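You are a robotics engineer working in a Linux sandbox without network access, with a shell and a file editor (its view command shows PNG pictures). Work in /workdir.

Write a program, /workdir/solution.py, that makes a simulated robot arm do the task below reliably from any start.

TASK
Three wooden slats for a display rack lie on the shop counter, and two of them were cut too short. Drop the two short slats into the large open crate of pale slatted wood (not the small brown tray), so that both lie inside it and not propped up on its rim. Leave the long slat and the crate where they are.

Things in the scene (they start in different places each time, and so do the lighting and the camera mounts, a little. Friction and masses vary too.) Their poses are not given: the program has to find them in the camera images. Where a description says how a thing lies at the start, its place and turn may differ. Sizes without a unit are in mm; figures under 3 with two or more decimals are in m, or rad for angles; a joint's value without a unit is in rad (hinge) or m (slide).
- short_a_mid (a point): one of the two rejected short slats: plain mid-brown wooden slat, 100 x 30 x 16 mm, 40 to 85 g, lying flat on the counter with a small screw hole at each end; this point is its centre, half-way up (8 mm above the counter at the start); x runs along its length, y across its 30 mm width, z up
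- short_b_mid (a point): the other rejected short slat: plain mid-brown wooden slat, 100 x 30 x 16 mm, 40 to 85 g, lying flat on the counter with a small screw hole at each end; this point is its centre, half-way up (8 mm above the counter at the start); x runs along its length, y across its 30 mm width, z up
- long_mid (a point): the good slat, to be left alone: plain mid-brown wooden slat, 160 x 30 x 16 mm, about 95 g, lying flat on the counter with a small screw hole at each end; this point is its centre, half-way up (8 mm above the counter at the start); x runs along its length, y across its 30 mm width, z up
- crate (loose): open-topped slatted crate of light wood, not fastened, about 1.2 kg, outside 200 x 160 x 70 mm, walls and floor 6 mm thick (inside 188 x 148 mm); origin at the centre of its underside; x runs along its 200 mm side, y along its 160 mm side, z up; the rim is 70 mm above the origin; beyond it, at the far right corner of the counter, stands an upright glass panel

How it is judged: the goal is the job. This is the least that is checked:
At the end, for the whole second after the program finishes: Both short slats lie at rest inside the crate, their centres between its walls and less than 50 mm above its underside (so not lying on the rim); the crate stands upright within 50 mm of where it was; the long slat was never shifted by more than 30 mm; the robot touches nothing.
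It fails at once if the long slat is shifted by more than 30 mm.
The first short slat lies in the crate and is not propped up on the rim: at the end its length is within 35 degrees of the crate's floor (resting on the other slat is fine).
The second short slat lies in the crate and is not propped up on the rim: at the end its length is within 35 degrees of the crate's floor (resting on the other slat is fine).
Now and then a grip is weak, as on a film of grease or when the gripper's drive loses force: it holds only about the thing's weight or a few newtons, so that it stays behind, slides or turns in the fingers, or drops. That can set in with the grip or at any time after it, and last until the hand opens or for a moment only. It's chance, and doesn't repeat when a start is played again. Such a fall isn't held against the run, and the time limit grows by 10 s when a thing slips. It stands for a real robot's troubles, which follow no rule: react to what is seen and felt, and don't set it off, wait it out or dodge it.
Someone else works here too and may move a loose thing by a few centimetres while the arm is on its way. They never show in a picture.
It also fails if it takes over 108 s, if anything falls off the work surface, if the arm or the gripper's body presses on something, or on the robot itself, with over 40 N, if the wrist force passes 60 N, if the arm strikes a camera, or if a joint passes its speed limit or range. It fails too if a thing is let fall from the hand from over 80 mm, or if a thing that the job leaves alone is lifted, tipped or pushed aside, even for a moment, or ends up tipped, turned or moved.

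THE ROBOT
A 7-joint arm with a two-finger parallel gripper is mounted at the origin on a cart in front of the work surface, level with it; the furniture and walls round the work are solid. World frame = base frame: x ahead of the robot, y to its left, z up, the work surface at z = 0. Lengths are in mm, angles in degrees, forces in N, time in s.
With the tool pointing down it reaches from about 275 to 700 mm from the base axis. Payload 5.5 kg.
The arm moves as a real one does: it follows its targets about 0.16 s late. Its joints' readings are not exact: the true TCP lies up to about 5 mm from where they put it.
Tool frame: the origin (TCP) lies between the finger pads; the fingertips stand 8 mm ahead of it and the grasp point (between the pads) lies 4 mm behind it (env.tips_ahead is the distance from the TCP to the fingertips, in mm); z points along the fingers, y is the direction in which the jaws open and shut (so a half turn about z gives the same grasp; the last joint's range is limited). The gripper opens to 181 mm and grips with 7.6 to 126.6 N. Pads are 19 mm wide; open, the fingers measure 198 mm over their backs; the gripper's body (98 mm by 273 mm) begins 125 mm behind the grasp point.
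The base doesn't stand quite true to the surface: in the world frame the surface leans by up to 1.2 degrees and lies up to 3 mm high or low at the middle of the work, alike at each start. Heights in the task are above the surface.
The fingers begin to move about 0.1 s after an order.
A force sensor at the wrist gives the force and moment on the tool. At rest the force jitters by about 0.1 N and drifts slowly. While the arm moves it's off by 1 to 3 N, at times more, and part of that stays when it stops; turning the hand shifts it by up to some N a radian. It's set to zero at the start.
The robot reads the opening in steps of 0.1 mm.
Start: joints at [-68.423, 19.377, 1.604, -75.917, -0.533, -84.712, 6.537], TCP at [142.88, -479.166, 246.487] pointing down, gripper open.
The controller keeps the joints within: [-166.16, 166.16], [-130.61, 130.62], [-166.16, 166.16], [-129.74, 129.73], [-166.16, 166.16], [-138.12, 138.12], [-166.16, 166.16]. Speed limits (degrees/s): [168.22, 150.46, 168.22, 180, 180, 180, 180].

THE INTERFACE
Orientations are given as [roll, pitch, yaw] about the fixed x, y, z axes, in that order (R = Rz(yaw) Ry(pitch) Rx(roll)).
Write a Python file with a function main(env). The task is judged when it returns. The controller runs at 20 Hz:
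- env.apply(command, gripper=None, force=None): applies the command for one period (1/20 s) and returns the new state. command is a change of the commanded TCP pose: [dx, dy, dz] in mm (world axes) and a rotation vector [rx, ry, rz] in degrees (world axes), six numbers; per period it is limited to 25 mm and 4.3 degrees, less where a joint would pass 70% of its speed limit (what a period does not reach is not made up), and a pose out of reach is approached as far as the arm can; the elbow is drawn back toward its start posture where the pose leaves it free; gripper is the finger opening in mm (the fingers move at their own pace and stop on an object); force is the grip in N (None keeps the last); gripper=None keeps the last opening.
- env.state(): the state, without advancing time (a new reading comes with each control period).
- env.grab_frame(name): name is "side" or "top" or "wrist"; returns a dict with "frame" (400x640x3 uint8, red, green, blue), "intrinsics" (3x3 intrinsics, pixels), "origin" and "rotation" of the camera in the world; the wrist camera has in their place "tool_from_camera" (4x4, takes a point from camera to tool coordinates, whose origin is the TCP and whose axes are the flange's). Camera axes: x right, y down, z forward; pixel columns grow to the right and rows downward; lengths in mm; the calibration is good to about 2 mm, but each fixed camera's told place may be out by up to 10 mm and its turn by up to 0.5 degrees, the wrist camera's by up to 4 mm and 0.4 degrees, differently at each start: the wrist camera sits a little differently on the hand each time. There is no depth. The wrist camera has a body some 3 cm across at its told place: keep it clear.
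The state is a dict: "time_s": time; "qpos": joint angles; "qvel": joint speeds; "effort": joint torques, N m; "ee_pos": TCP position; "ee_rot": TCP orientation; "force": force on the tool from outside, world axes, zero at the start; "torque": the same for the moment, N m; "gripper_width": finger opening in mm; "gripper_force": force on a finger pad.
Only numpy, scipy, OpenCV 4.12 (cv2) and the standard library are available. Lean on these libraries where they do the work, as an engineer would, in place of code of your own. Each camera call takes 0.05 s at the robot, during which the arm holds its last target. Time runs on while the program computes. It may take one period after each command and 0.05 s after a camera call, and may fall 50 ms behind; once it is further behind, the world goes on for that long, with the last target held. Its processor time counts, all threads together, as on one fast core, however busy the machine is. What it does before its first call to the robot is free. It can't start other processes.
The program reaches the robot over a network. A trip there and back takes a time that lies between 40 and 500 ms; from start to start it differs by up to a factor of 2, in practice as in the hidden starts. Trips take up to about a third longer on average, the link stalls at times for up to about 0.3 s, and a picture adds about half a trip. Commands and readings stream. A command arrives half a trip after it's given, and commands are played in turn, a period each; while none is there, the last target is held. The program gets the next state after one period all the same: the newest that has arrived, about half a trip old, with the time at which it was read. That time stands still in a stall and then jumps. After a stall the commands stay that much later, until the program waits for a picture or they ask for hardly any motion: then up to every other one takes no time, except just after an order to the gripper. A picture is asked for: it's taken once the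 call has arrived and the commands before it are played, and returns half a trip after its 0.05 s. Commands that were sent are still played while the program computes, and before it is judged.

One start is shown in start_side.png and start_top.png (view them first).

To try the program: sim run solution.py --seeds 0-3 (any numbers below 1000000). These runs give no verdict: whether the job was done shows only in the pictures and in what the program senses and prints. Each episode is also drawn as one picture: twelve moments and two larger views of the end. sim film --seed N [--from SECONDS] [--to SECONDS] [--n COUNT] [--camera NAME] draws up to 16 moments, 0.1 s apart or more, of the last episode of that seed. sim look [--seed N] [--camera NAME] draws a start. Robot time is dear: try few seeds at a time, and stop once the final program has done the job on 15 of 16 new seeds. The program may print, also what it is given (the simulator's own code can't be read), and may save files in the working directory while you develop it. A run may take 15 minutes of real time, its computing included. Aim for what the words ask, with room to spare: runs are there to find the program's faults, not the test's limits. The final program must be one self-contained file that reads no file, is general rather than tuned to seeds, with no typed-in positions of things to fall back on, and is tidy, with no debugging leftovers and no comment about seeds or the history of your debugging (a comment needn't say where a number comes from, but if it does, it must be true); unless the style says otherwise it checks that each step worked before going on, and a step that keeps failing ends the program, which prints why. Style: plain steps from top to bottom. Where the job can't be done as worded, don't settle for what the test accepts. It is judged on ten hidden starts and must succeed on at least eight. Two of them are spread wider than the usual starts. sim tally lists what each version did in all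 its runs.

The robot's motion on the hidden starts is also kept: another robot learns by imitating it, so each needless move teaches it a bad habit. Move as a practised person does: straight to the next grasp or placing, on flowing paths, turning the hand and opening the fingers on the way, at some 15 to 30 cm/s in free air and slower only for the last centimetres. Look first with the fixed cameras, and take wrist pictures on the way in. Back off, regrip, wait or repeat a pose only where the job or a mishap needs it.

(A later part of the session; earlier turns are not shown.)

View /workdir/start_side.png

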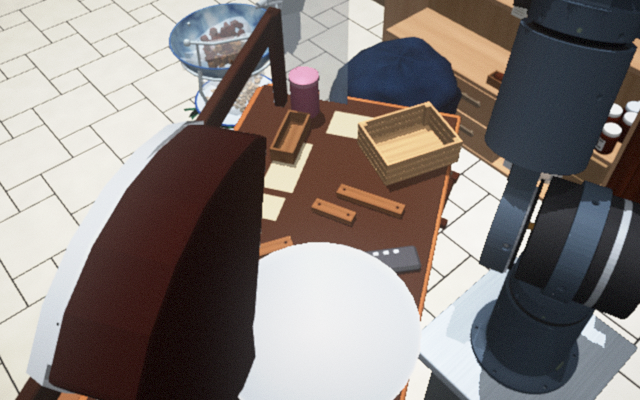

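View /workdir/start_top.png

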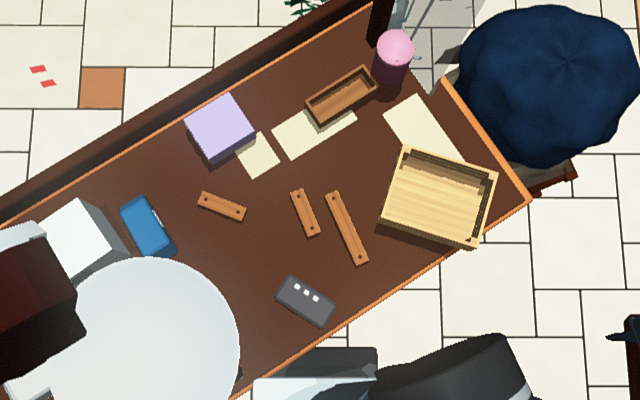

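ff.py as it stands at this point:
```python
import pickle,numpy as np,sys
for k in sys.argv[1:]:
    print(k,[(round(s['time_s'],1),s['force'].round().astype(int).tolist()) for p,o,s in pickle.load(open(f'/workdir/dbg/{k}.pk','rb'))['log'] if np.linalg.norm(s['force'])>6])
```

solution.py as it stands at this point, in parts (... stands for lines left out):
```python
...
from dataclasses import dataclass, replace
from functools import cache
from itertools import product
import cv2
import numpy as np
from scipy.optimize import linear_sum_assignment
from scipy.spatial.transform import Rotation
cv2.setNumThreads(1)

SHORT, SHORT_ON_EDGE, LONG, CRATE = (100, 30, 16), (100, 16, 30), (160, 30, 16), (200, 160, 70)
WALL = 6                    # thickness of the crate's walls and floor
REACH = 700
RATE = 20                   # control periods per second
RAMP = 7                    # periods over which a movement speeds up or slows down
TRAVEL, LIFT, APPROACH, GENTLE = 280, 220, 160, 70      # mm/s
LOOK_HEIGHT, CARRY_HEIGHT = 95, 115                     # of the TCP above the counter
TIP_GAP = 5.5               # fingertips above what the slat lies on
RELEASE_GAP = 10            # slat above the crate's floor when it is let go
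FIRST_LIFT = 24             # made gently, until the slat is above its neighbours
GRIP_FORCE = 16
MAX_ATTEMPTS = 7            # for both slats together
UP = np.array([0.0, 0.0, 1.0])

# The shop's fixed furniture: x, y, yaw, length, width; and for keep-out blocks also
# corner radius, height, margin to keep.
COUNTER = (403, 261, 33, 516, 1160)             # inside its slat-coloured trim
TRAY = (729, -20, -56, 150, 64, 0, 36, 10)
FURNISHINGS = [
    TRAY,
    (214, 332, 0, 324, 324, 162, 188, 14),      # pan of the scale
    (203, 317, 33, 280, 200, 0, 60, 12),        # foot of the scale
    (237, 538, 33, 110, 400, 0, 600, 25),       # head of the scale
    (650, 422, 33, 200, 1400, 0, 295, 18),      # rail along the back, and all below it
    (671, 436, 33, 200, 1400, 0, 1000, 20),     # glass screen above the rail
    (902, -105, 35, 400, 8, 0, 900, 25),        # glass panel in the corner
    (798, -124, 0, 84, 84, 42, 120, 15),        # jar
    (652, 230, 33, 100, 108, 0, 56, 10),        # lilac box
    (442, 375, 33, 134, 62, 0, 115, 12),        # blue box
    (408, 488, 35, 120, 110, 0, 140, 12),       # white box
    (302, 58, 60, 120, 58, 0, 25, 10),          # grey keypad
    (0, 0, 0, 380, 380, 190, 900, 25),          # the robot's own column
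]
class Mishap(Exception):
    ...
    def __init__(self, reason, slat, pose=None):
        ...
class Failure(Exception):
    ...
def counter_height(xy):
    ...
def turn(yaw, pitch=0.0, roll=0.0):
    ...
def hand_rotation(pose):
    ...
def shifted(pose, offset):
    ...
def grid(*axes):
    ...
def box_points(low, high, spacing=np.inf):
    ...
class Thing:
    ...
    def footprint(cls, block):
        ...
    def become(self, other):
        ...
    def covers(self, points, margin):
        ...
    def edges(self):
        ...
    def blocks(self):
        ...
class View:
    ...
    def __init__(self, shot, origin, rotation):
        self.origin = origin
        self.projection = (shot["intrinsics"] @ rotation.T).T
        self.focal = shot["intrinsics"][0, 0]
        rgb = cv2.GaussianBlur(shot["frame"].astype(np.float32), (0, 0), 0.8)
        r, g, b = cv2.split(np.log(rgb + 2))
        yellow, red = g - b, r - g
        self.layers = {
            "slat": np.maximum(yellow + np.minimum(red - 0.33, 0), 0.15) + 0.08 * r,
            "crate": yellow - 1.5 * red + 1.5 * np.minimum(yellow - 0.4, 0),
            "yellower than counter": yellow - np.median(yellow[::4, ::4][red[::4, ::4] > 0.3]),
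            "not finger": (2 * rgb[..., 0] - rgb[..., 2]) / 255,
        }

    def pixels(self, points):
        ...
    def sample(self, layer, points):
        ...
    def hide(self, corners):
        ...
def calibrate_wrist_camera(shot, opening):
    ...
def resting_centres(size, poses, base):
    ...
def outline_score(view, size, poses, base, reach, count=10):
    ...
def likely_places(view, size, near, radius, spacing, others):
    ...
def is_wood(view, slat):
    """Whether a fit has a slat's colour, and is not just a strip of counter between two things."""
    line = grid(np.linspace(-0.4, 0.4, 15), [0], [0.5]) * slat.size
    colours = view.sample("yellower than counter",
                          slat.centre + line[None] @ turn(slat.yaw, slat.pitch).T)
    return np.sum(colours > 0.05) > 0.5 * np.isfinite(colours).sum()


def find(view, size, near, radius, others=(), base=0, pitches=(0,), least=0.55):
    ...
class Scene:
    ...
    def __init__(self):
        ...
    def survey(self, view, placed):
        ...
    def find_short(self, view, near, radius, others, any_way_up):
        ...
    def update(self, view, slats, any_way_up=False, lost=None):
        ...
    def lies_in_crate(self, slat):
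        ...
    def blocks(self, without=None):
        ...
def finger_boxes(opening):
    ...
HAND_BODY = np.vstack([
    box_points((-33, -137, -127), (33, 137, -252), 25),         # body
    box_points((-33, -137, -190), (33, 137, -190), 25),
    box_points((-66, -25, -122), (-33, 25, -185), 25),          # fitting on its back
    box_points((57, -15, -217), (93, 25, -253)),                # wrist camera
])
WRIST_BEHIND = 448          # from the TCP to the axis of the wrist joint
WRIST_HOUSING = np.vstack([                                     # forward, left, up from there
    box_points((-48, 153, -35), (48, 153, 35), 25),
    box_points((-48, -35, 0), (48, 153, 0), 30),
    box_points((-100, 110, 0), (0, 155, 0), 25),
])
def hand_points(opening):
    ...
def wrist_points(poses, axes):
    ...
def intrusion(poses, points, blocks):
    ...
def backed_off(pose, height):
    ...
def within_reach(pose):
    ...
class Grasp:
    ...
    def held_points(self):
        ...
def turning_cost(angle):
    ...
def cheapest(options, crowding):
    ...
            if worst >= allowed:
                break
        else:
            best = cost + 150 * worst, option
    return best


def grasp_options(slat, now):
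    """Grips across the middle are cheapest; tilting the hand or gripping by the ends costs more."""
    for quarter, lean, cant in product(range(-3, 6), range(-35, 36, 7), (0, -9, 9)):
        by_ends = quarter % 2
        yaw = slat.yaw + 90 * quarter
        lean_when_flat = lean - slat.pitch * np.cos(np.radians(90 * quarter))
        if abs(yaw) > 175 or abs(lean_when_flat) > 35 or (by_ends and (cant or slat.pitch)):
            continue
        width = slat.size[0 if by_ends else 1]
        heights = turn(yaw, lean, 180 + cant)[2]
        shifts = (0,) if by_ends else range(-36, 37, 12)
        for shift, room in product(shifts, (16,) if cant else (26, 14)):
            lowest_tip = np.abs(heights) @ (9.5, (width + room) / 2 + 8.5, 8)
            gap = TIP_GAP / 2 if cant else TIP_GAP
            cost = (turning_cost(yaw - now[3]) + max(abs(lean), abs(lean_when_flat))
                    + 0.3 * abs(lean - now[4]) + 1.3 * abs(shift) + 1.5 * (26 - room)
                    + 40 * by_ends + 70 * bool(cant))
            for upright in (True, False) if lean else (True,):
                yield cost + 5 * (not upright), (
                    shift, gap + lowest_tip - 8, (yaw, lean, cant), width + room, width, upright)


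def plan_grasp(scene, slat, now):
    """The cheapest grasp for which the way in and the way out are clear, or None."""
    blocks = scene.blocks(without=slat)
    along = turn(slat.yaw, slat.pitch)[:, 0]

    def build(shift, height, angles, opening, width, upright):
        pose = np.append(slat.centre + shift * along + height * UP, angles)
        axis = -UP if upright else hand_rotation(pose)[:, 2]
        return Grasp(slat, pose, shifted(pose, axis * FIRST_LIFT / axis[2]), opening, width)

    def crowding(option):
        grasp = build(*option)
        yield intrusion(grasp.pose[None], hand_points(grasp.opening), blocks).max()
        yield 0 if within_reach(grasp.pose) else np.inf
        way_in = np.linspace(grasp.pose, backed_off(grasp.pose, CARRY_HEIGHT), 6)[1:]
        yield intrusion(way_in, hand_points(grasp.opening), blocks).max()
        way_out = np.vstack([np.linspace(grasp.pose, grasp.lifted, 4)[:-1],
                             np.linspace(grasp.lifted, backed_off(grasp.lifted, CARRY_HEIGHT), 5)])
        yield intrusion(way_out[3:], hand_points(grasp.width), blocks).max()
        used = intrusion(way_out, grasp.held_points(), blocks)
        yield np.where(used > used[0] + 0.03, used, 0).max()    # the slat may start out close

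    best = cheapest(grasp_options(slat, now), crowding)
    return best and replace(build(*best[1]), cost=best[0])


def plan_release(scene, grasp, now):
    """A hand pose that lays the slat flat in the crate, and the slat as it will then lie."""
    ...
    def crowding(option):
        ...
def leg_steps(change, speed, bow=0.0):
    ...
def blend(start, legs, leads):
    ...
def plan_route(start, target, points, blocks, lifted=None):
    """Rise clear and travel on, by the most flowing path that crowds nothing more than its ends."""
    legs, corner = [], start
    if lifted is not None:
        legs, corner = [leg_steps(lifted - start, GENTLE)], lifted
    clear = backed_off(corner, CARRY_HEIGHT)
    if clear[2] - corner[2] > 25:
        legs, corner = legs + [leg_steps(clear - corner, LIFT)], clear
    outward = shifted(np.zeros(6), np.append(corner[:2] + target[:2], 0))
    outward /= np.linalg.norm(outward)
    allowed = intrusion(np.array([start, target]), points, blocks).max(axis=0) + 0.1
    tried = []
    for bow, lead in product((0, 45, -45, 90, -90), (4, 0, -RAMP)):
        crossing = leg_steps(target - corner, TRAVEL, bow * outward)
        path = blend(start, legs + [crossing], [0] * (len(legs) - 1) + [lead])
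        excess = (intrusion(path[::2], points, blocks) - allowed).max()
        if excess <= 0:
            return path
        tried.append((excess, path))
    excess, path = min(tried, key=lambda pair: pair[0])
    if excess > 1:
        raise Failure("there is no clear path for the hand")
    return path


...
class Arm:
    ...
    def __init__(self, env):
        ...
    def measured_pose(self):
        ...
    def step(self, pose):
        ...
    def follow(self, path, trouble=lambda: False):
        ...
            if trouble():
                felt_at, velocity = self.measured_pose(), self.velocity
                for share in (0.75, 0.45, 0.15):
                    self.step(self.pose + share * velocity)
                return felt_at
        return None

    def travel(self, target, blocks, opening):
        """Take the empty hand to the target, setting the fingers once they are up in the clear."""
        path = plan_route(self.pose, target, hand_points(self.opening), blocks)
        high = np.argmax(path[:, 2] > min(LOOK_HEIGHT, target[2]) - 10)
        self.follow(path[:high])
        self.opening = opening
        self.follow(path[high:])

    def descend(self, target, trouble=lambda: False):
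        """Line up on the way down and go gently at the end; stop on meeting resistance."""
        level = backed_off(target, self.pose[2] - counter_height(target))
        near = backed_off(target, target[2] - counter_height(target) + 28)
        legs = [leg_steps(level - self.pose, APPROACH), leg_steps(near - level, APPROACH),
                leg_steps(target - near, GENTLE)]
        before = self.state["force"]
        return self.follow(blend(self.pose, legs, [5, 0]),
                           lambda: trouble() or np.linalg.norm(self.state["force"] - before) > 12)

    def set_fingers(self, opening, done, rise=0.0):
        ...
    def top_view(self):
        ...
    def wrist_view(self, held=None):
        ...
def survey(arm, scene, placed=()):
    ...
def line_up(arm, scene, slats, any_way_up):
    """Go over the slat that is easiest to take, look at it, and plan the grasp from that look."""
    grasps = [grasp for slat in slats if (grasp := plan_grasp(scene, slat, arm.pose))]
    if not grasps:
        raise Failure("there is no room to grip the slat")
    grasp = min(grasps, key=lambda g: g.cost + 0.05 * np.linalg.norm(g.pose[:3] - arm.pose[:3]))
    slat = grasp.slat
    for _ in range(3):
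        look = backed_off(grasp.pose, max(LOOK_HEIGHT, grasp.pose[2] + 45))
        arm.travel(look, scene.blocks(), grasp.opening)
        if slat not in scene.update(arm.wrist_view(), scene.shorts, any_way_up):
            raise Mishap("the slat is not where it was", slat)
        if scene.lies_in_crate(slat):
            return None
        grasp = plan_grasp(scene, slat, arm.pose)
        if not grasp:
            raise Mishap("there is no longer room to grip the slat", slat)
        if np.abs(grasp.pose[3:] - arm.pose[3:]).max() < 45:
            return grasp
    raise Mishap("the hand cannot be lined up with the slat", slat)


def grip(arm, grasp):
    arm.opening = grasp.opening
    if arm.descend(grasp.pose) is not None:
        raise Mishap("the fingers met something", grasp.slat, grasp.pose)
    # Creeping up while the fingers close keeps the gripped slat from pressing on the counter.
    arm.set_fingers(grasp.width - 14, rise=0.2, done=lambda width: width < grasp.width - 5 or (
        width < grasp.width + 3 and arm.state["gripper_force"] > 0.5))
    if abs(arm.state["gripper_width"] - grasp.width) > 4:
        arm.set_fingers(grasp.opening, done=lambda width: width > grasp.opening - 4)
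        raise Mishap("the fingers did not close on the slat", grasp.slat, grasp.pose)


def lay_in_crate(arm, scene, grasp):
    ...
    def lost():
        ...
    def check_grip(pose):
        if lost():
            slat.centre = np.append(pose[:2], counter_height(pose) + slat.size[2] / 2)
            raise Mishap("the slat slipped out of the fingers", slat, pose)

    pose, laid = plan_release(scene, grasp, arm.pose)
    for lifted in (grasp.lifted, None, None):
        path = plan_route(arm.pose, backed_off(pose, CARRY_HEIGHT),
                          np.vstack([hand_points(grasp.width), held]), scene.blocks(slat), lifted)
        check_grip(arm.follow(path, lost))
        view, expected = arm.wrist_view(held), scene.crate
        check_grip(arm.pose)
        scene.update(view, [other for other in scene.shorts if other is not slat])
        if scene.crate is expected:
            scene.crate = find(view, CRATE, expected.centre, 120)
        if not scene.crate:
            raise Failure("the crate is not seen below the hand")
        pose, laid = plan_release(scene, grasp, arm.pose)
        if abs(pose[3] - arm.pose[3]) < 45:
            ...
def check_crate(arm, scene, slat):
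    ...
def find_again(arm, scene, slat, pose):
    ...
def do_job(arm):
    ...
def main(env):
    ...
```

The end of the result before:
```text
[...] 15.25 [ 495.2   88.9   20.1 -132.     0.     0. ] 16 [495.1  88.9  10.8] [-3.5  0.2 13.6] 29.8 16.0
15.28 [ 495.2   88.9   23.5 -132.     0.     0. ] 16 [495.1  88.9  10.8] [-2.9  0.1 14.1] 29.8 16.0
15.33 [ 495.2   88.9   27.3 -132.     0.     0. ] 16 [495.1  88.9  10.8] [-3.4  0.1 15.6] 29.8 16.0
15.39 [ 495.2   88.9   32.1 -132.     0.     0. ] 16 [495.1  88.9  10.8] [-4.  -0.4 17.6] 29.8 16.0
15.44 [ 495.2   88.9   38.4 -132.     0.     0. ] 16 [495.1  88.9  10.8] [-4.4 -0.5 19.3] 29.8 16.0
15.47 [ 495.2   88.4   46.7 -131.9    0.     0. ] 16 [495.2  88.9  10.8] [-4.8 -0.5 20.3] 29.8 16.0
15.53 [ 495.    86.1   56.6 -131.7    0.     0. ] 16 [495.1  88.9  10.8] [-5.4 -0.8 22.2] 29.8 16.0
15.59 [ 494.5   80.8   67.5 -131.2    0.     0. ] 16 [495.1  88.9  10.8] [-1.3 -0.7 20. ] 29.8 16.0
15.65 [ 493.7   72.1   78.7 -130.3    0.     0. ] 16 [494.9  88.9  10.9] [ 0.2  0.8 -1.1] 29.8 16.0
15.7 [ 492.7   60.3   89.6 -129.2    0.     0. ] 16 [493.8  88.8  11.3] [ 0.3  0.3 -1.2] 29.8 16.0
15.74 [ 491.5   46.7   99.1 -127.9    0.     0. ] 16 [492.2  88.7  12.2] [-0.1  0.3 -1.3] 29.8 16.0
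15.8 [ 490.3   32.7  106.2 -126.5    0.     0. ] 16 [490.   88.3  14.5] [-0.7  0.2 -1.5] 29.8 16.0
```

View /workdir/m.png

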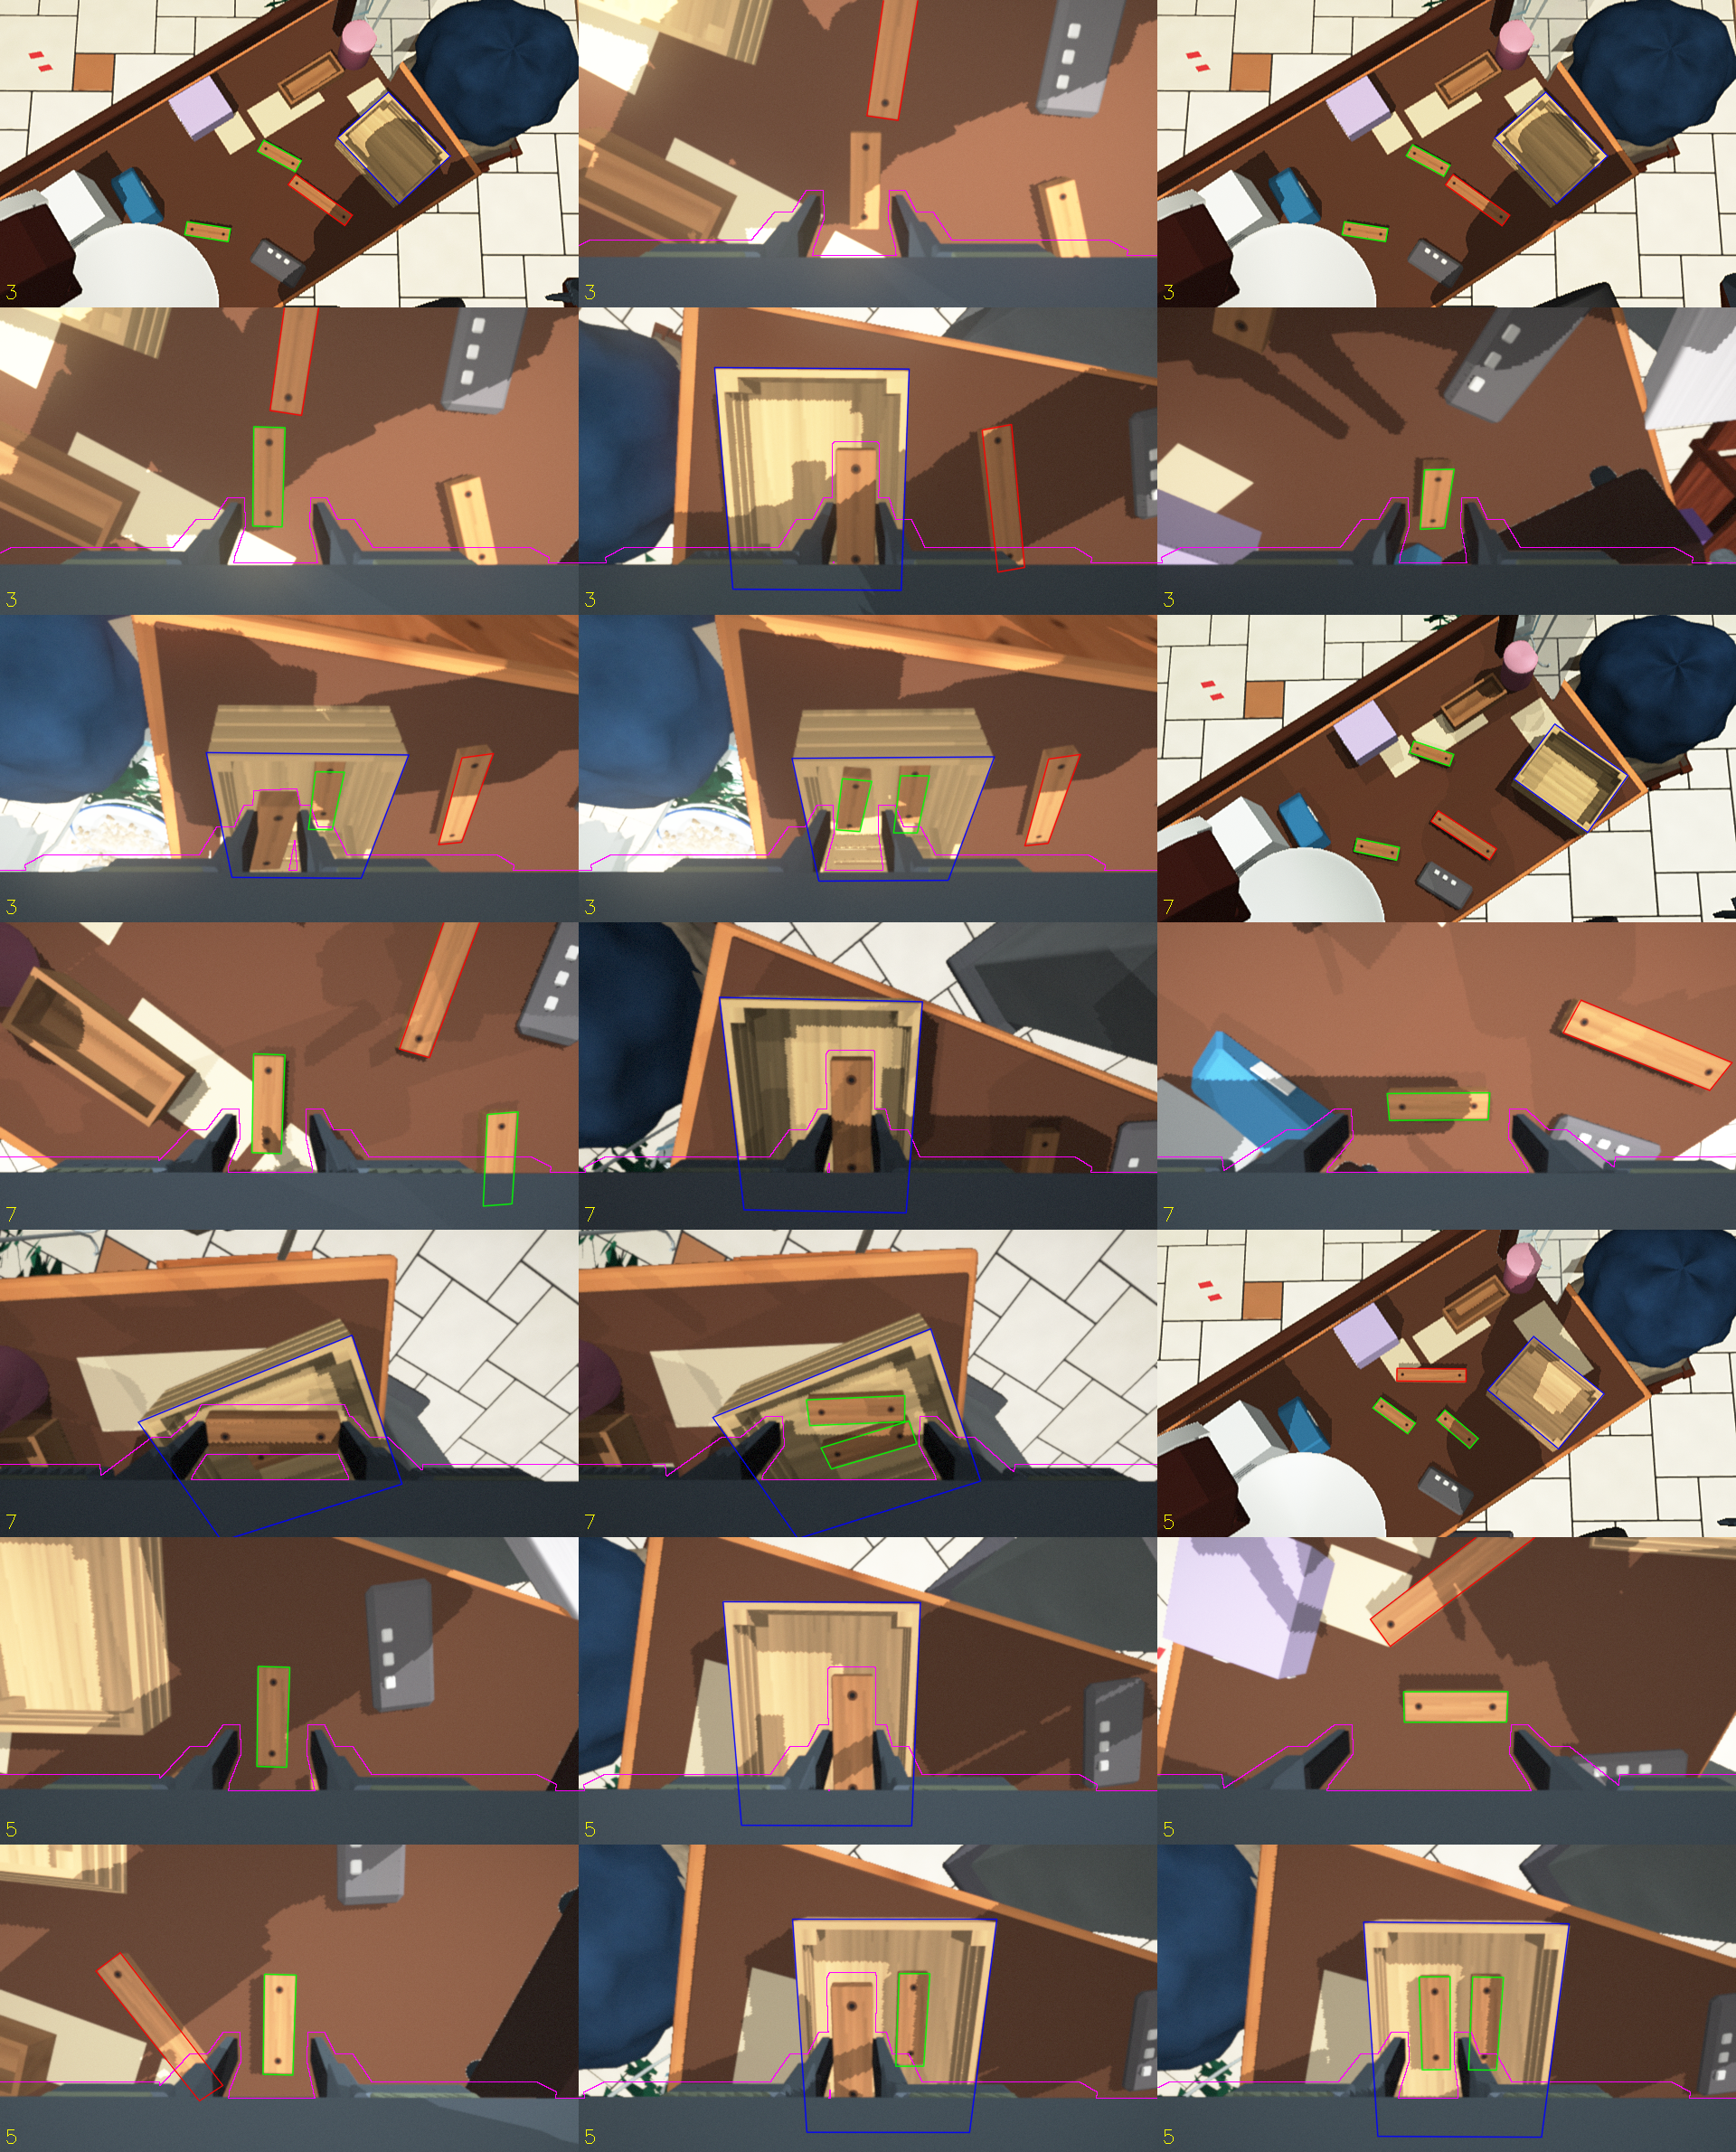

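```bash
cd /workdir; cat solution.py > gt.py; cat >> gt.py <<'E'

def main(env):
    np.set_printoptions(precision=1,suppress=True)
    arm=Arm(env);sc=Scene();survey(arm,sc);slat=min(sc.shorts,key=lambda s:s.centre[1])
    for lean,cant,gap,rise in TR:
        def P():
            ang=(slat.yaw,lean,cant);h=turn(ang[0],lean,180+cant)[2]
            return np.append(slat.centre+UP*(gap+np.abs(h)@(9.5,23+8.5,8)-8),ang)
        tgt=backed_off(P(),95);arm.opening=46
        arm.follow(blend(arm.pose,[leg_steps(backed_off(arm.pose,95)-arm.pose,200),leg_steps(tgt-backed_off(arm.pose,95),280)],[4]))
        sc.update(arm.wrist_view(),[slat]);p=P()
        hit=arm.descend(p)
        arm.set_fingers(16,rise=rise,done=lambda w:w<25 or(w<33 and arm.state['gripper_force']>.5))
        w0=arm.state['gripper_width'];F=[]
        arm.follow(blend(arm.pose,[leg_steps(shifted(p,UP*24)-arm.pose,70)],[]),lambda:F.append(arm.state['force'][2]))
        arm.follow([arm.pose]*9,lambda:F.append(arm.state['force'][2]));print(lean,cant,gap,rise,hit,'w0',round(w0,1),'w',round(arm.state['gripper_width'],1),'f',round(arm.state['gripper_force'],1),'maxF',round(max(F),1),slat.centre)
        if arm.state['gripper_width']>25:arm.follow(blend(arm.pose,[leg_steps(shifted(p,UP*5)-arm.pose,70)],[]))
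        arm.set_fingers(46,done=lambda w:w>38)
TR=[(0,-9,2.75,.2),(0,9,2.75,.2),(21,-9,2.75,.2),(35,-9,2.75,.2),(35,-9,1,0),(35,-9,0,0),(28,-9,1,0),(35,-6,2.75,.2),(35,-6,1.5,0),(28,-6,1.5,0),(35,0,7.5,.2),(35,0,9.5,.2),(0,0,10,.2),(35,-9,2.75,.2)]
E
sim run gt.py --seeds 202
python3 - <<'E'
import sys;sys.path.insert(0,'/workdir')
from solution import *
import pickle
for k,t,c in((5,3.7,(471,172)),(7,3.9,(375,206)),(6,4.1,(501,69)),(3,4.2,(545,67))):
    L=pickle.load(open(f'/workdir/dbg/{k}.pk','rb'))['log'];s=min(L,key=lambda x:abs(x[2]['time_s']-t))[2];print(s['ee_pos'].round(),np.linalg.norm(s['ee_pos']-(*c,8)).round())
R=[]
for k in range(8):
  for r in pickle.load(open(f'/workdir/dbg/{k}.pk','rb'))['shots'][1:]:
    v=View(r['shot'],r['o'],r['r']);f=cv2.GaussianBlur(r['shot']['frame'].astype('f4'),(0,0),.8);hue=(f[...,1]-f[...,2])/np.maximum(f[...,0]-f[...,2],1);red=np.log((f[...,0]+2)/(f[...,1]+2))
    m=np.median(hue[red>.3]);v.layers['h']=hue-m
    if 'mask' in r:v.layers['h'][r['mask']]=np.nan
    for t in r['things']:
        t=Thing(**t)
        if t.size!=CRATE:R.append((np.nanmedian(v.sample('h',t.centre+(grid(np.linspace(-.4,.4,15),[0],[.5])*t.size)[None]@turn(t.yaw).T)),m,np.percentile(hue[red>.3],80)-m))
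print(np.percentile(R,[0,5,50,100],axis=0).round(3))
E
```

```text
seed 202: ran (80.62 s, 1.33 s of it while the program computed)
  peaks (forces smoothed over 0.04 s; joint_speed as a share of its limit): {'wrist_N': 2.6, 'joint_speed': 0.44}
  printed:
    0 -9 2.75 0.2 None w0 30.0 w 30.0 f 15.8 maxF 0.5 [531.8  48.8   4.8]
    0 9 2.75 0.2 None w0 30.1 w 30.1 f 15.8 maxF 0.2 [530.3  41.4   5. ]
    21 -9 2.75 0.2 None w0 29.7 w 29.7 f 15.7 maxF 0.2 [534.6  53.5   4.7]
    35 -9 2.75 0.2 None w0 29.7 w 29.7 f 15.7 maxF -0.0 [532.9  51.2   4.8]
    35 -9 1 0 None w0 30.1 w 30.1 f 15.6 maxF -0.1 [530.4  46.2   4.9]
    35 -9 0 0 None w0 30.3 w 30.3 f 15.5 maxF 0.1 [528.7  44.6   4.9]
    28 -9 1 0 None w0 30.1 w 30.0 f 15.6 maxF 0.2 [527.7  43.7   4.9]
    35 -6 2.75 0.2 None w0 29.7 w 17.7 f 0.0 maxF 0.5 [527.7  51.6   4.8]
    35 -6 1.5 0 None w0 30.0 w 30.0 f 15.7 maxF 0.3 [520.6  45.2   5. ]
    28 -6 1.5 0 None w0 30.0 w 29.7 f 16.0 maxF 0.7 [518.9  40.7   5.1]
    35 0 7.5 0.2 None w0 29.4 w 29.2 f 16.0 maxF 1.6 [516.4  47.5   5. ]
    35 0 9.5 0.2 None w0 28.9 w 28.8 f 16.0 maxF -0.1 [516.   42.3   5.1]
    0 0 10 0.2 None w0 29.7 w 29.5 f 16.0 maxF 0.2 [516.6  35.5   5.2]
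    35 -9 2.75 0.2 None w0 29.8 w 29.8 f 15.6 maxF -0.2 [519.7  45.8   5. ]
seed 202 drawn, picture: /workdir/pics/film_32_202.png
1 run
[416. -57. 118.] 260.0
[516. -23. 120.] 291.0
[501. -91. 117.] 193.0
[457. -48. 124.] 185.0
[[0.061 0.315 0.006]
 [0.072 0.318 0.006]
 [0.111 0.33  0.015]
 [0.253 0.348 0.102]]
```

```bash
cd /workdir; python3 - <<'E'
s=open('solution.py').read()
def rep(a,b,n=1):
    global s
    assert s.count(a)==n,(a,s.count(a));s=s.replace(a,b)
rep("TIP_GAP = 5.5               # fingertips above what the slat lies on","TIP_GAP = 5                 # fingertips above what the slat lies on\nCANTED_TIP_GAP = 2          # of the lower finger, so that the higher one still reaches the slat")
rep("(9.5, (width + room) / 2 + 8.5, 8)","(7.5, (width + room) / 2 + 8.5, 8)")
rep("gap = TIP_GAP / 2 if cant else TIP_GAP","gap = CANTED_TIP_GAP if cant else TIP_GAP")
rep("40 * by_ends + 70 * bool(cant))","40 * by_ends + 90 * bool(cant)\n                    + 50 * (lined_up and abs(yaw - now[3]) > RELOOK_TURN))")
rep("def grasp_options(slat, now):","def grasp_options(slat, now, lined_up):")
rep("def plan_grasp(scene, slat, now):","def plan_grasp(scene, slat, now, lined_up=False):")
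rep("grasp_options(slat, now), crowding","grasp_options(slat, now, lined_up), crowding")
rep("""        grasp = plan_grasp(scene, slat, arm.pose)
""","""        grasp = plan_grasp(scene, slat, arm.pose, lined_up=True)
""")
rep(".max() < 45:",".max() < RELOOK_TURN:")
rep("arm.pose[3]) < 45:","arm.pose[3]) < RELOOK_TURN:")
rep("GRIP_FORCE =","RELOOK_TURN = 45            # a larger turn after a look is made up high, and followed by a new look\nGRIP_FORCE =")
rep("""    arm.set_fingers(grasp.width - 14, rise=0.2, done=lambda width: width < grasp.width - 5 or (
        width < grasp.width + 3 and arm.state["gripper_force"] > 0.5))
""","""    arm.set_fingers(grasp.width - 14, rise=0 if grasp.pose[5] else 0.2,
                    done=lambda width: width < grasp.width - 5 or (
                        width < grasp.width + 3 and arm.state["gripper_force"] > 0.5))
""")
rep("""            "yellower than counter": yellow - np.median(yellow[::4, ::4][red[::4, ::4] > 0.3]),
""","""            "hue above counter": hue - np.median(hue[::4, ::4][red[::4, ::4] > 0.3]),
""")
rep("""        yellow, red = g - b, r - g
""","""        yellow, red = g - b, r - g
        hue = (rgb[..., 1] - rgb[..., 2]) / np.maximum(rgb[..., 0] - rgb[..., 2], 1)
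""")
rep("""    colours = view.sample("yellower than counter",
                          slat.centre + line[None] @ turn(slat.yaw, slat.pitch).T)
    return np.sum(colours > 0.05) > 0.5 * np.isfinite(colours).sum()""","""    hues = view.sample("hue above counter", slat.centre + line[None] @ turn(slat.yaw, slat.pitch).T)
    return np.sum(hues > 0.03) > 0.5 * np.isfinite(hues).sum()""")
rep("RAMP = 7 ","RAMP = 8 ")
rep("280, 220, 160, 70","280, 200, 160, 70")
a=s.index("    def travel");b=s.index("    def descend")
s=s[:a]+'''    def travel(self, target, blocks, opening):
        """Take the empty hand to the target, setting the fingers once they are up in the clear."""
        height = self.pose[2] - counter_height(self.pose)
        low = height < LOOK_HEIGHT - 10
        path = plan_route(self.pose, target, hand_points(self.opening), blocks,
                          backed_off(self.pose, height + 10) if low else None)
        # The fingers answer sooner than the arm, so their order waits a little longer.
        clear = np.argmax(path[:, 2] - counter_height(path) > LOOK_HEIGHT - 5) + 4 if low else 0
        self.follow(path[:clear])
        self.opening = opening
        self.follow(path[clear:])

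'''+s[b:]
rep("(4, 0, -RAMP)","(3, 0, -RAMP)")
open('solution.py','w').write(s)
E
cat solution.py hooks.py > dev.py; rm dbg/*; for s in 200 203 207 143; do sim run dev.py --seeds $s & done > r.txt; wait; grep -v "^        " r.txt | cut -c1-200; python3 ff.py 0 1 2 3
```

```text
seed 207: ran (23.67 s, 1.16 s of it while the program computed)
  peaks (forces smoothed over 0.04 s; joint_speed as a share of its limit): {'wrist_N': 8.46, 'joint_speed': 0.29}; upsets: ['short_a was moved 16 mm at 3.9 s']
  printed:
    top (200, 160, 70) [ 528.  -233.9   36.5] y-127 p0 q0.99 | (160, 30, 16) [405.9   6.4   7. ] y-124 p0 q0.97 | (100, 30, 16) [599.9  79.3   3.5] y-109 p0 q0.98 | (100, 30, 16) [375.1 206.1   4.1] y
    t4.7 look cmd [ 599.9   79.3   90.5 -109.3   -0.    -0. ] err [0.2 0.4 1.9 0.1 0.  0.1] w55.9 f0.0
    t9.1 look cmd [ 500.2 -225.9  116.5 -127.2    7.     0. ] err [-0.4 -0.9  1.3 -0.1 -0.1  0.1] w29.8 f16.0
    t13.9 look cmd [423.2 203.4  90.7 -18.   14.    0. ] err [ 1.6 -3.2  1.  -0.1 -0.3 -0.2] w126.0 f0.0
    t19.0 look cmd [ 548.9 -271.6  116.7  -60.9   14.     0. ] err [ 0.9  1.6  2.5  0.2 -0.1  0.1] w99.7 f16.0
    t22.1 look cmd [ 550.6 -270.5  116.7  -61.9   14.     0. ] err [-0.3 -0.   0.4  0.  -0.1 -0. ] w109.9 f0.0
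    Done: both short slats lie in the crate.
    dump 0
seed 200: ran (23.83 s, 1.22 s of it while the program computed)
  peaks (forces smoothed over 0.04 s; joint_speed as a share of its limit): {'wrist_N': 16.97, 'joint_speed': 0.33}
  printed:
    top (200, 160, 70) [ 498.4 -126.9   35.1] y-114 p0 q0.99 | (160, 30, 16) [594.5  63.1   3.8] y-113 p0 q0.98 | (100, 30, 16) [535.3 135.1   3.4] y-119 p0 q0.97 | (100, 30, 16) [500.4 277.1   1.5] y
    t4.9 look cmd [ 535.3  135.1   90.4 -118.8   -0.    -0. ] err [ 0.7 -2.4  1.9 -0.  -0.1  0.2] w55.9 f0.0
    t9.3 look cmd [ 473.7 -116.1  115.2 -113.6    0.     0. ] err [ 1.5  1.5  1.8  0.2 -0.   0.1] w29.8 f16.0
    t13.7 look cmd [ 502.   220.3   88.5 -103.8   35.    -9. ] err [ 0.  -0.6  1.3  0.1 -0.1  0.1] w46.0 f0.0
    t18.8 look cmd [ 493.  -200.4  115.2 -113.1   35.     0. ] err [ 0.5  0.9  2.1  0.2 -0.1  0.2] w29.8 f15.9
    t22.3 look cmd [ 495.5 -199.9  115.2 -114.    35.     0. ] err [-0.2  0.7 -0.2 -0.  -0.  -0.1] w40.0 f0.0
    Done: both short slats lie in the crate.
    dump 1
seed 200 drawn, picture: /workdir/pics/film_36_200.png
1 run
seed 143: ran (27.33 s, 1.88 s of it while the program computed)
  peaks (forces smoothed over 0.04 s; joint_speed as a share of its limit): {'wrist_N': 16.95, 'joint_speed': 0.3}
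  printed:
    top (200, 160, 70) [ 550.8 -219.2   36. ] y-122 p0 q0.97 | (160, 30, 16) [418.9  32.1   6.5] y-84 p0 q0.97 | (100, 30, 16) [429.1 167.2   4.1] y-126 p0 q0.97 | (100, 30, 16) [551.2  -1.6   5.4] y-
    t4.9 look cmd [ 551.2   -1.6   92.4 -110.8    0.     0. ] err [ 0.1 -0.8  1.6  0.1 -0.1  0.1] w55.9 f0.0
    t9.1 look cmd [ 530.6 -209.   116.1 -119.4    0.     0. ] err [ 0.   0.1  1.5 -0.  -0.1  0.1] w29.8 f16.0
    t13.8 look cmd [429.1 167.2  91.1 -36.3   0.    0. ] err [-0.7 -3.6 -0.  -0.  -0.2 -0.3] w114.0 f0.0
    t16.7 look cmd [ 403.   102.5   91.4 -126.2   35.    -9. ] err [ 0.9 -0.2  0.4  0.1 -0.1  0. ] w46.0 f0.0
    t22.1 look cmd [ 542.8 -278.7  115.9 -122.    35.     0. ] err [-0.   0.8  2.3  0.2 -0.1  0.1] w30.3 f15.4
    t25.6 look cmd [ 545.6 -276.8  115.8 -122.2   35.     0. ] err [-0.   0.7 -0.3 -0.  -0.  -0.1] w40.0 f0.0
    Done: both short slats lie in the crate.
    dump 2
seed 207 drawn, picture: /workdir/pics/film_34_207.png
1 run
seed 203: ran (33.05 s, 2.66 s of it while the program computed)
  peaks (forces smoothed over 0.04 s; joint_speed as a share of its limit): {'wrist_N': 32.3, 'joint_speed': 0.33}; upsets: ['short_a was moved 23 mm at 4.2 s']
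  printed:
    top (200, 160, 70) [ 557.1 -187.9   35.4] y-137 p0 q0.99 | (160, 30, 16) [443.1 -26.9   7.1] y-126 p0 q0.96 | (100, 30, 16) [368.  228.8   3.9] y-99 p0 q0.96 | (100, 30, 16) [545.2  67.5   4.3] y-
    t5.1 look cmd [ 545.2   67.5   91.3 -118.4    0.     0. ] err [ 0.3 -1.7  1.7  0.  -0.1  0.2] w55.9 f0.0
    5.1 s: the slat is not where it was; looking again
    top (200, 160, 70) [ 557.1 -187.9   35.4] y-137 p0 q0.99 | (160, 30, 16) [442.9 -27.1   7.1] y-125 p0 q0.96 | (100, 30, 16) [368.  229.    3.9] y-98 p0 q0.96 | (100, 30, 16) [534.3  87.5   4.1] y-
    t12.8 look cmd [ 534.3   87.5   91.1 -118.4    0.     0. ] err [ 0.6 -1.3  1.8  0.1 -0.1  0.2] w55.9 f0.0
    t17.6 look cmd [ 538.8 -168.1  115.3 -137.2    0.     0. ] err [ 0.2  0.6  0.9 -0.1  0.1 -0. ] w29.8 f16.0
    t22.4 look cmd [369.8 136.5  91.5 -98.4  35.   -9. ] err [ 0.7 -0.5  0.8  0.1 -0.1  0.1] w46.0 f0.0
    t27.8 look cmd [ 514.  -277.8  116.5 -137.8   28.     0. ] err [ 0.4  0.7  1.   0.1 -0.   0. ] w30.6 f15.1
    t31.3 look cmd [ 515.  -280.1  116.5 -138.5   28.     0. ] err [-0.2  0.6 -0.4 -0.  -0.1 -0.1] w40.0 f0.0
    Done: both short slats lie in the crate.
    dump 3
seed 143 drawn, picture: /workdir/pics/film_33_143.png
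1 run
seed 203 drawn, picture: /workdir/pics/film_35_203.png
1 run
0 [(6.8, [3, 0, 9])]
1 [(6.9, [2, 1, 8]), (15.8, [0, 4, 14]), (15.9, [0, 5, 18]), (15.9, [2, 5, 16]), (16.0, [1, 3, 9]), (16.0, [1, 3, 8])]
2 [(7.0, [2, 1, 10]), (19.2, [0, -2, 8]), (19.2, [-1, 3, 10]), (19.3, [-1, 3, 13]), (19.4, [0, 3, 13]), (19.4, [1, 3, 14]), (19.4, [3, 3, 16]), (19.5, [4, 2, 17]), (19.6, [1, 0, 6])]
3 [(24.6, [3, -1, 10]), (24.6, [4, -1, 14]), (24.7, [5, -1, 19]), (24.7, [6, -1, 23]), (24.8, [8, -1, 28]), (24.8, [10, -2, 31]), (24.9, [5, 0, 32]), (24.9, [3, 1, 24]), (24.9, [5, -1, 30]), (25.0, [4, 0, 28]), (25.1, [3, 2, 18]), (25.1, [2, 1, 8])]
```

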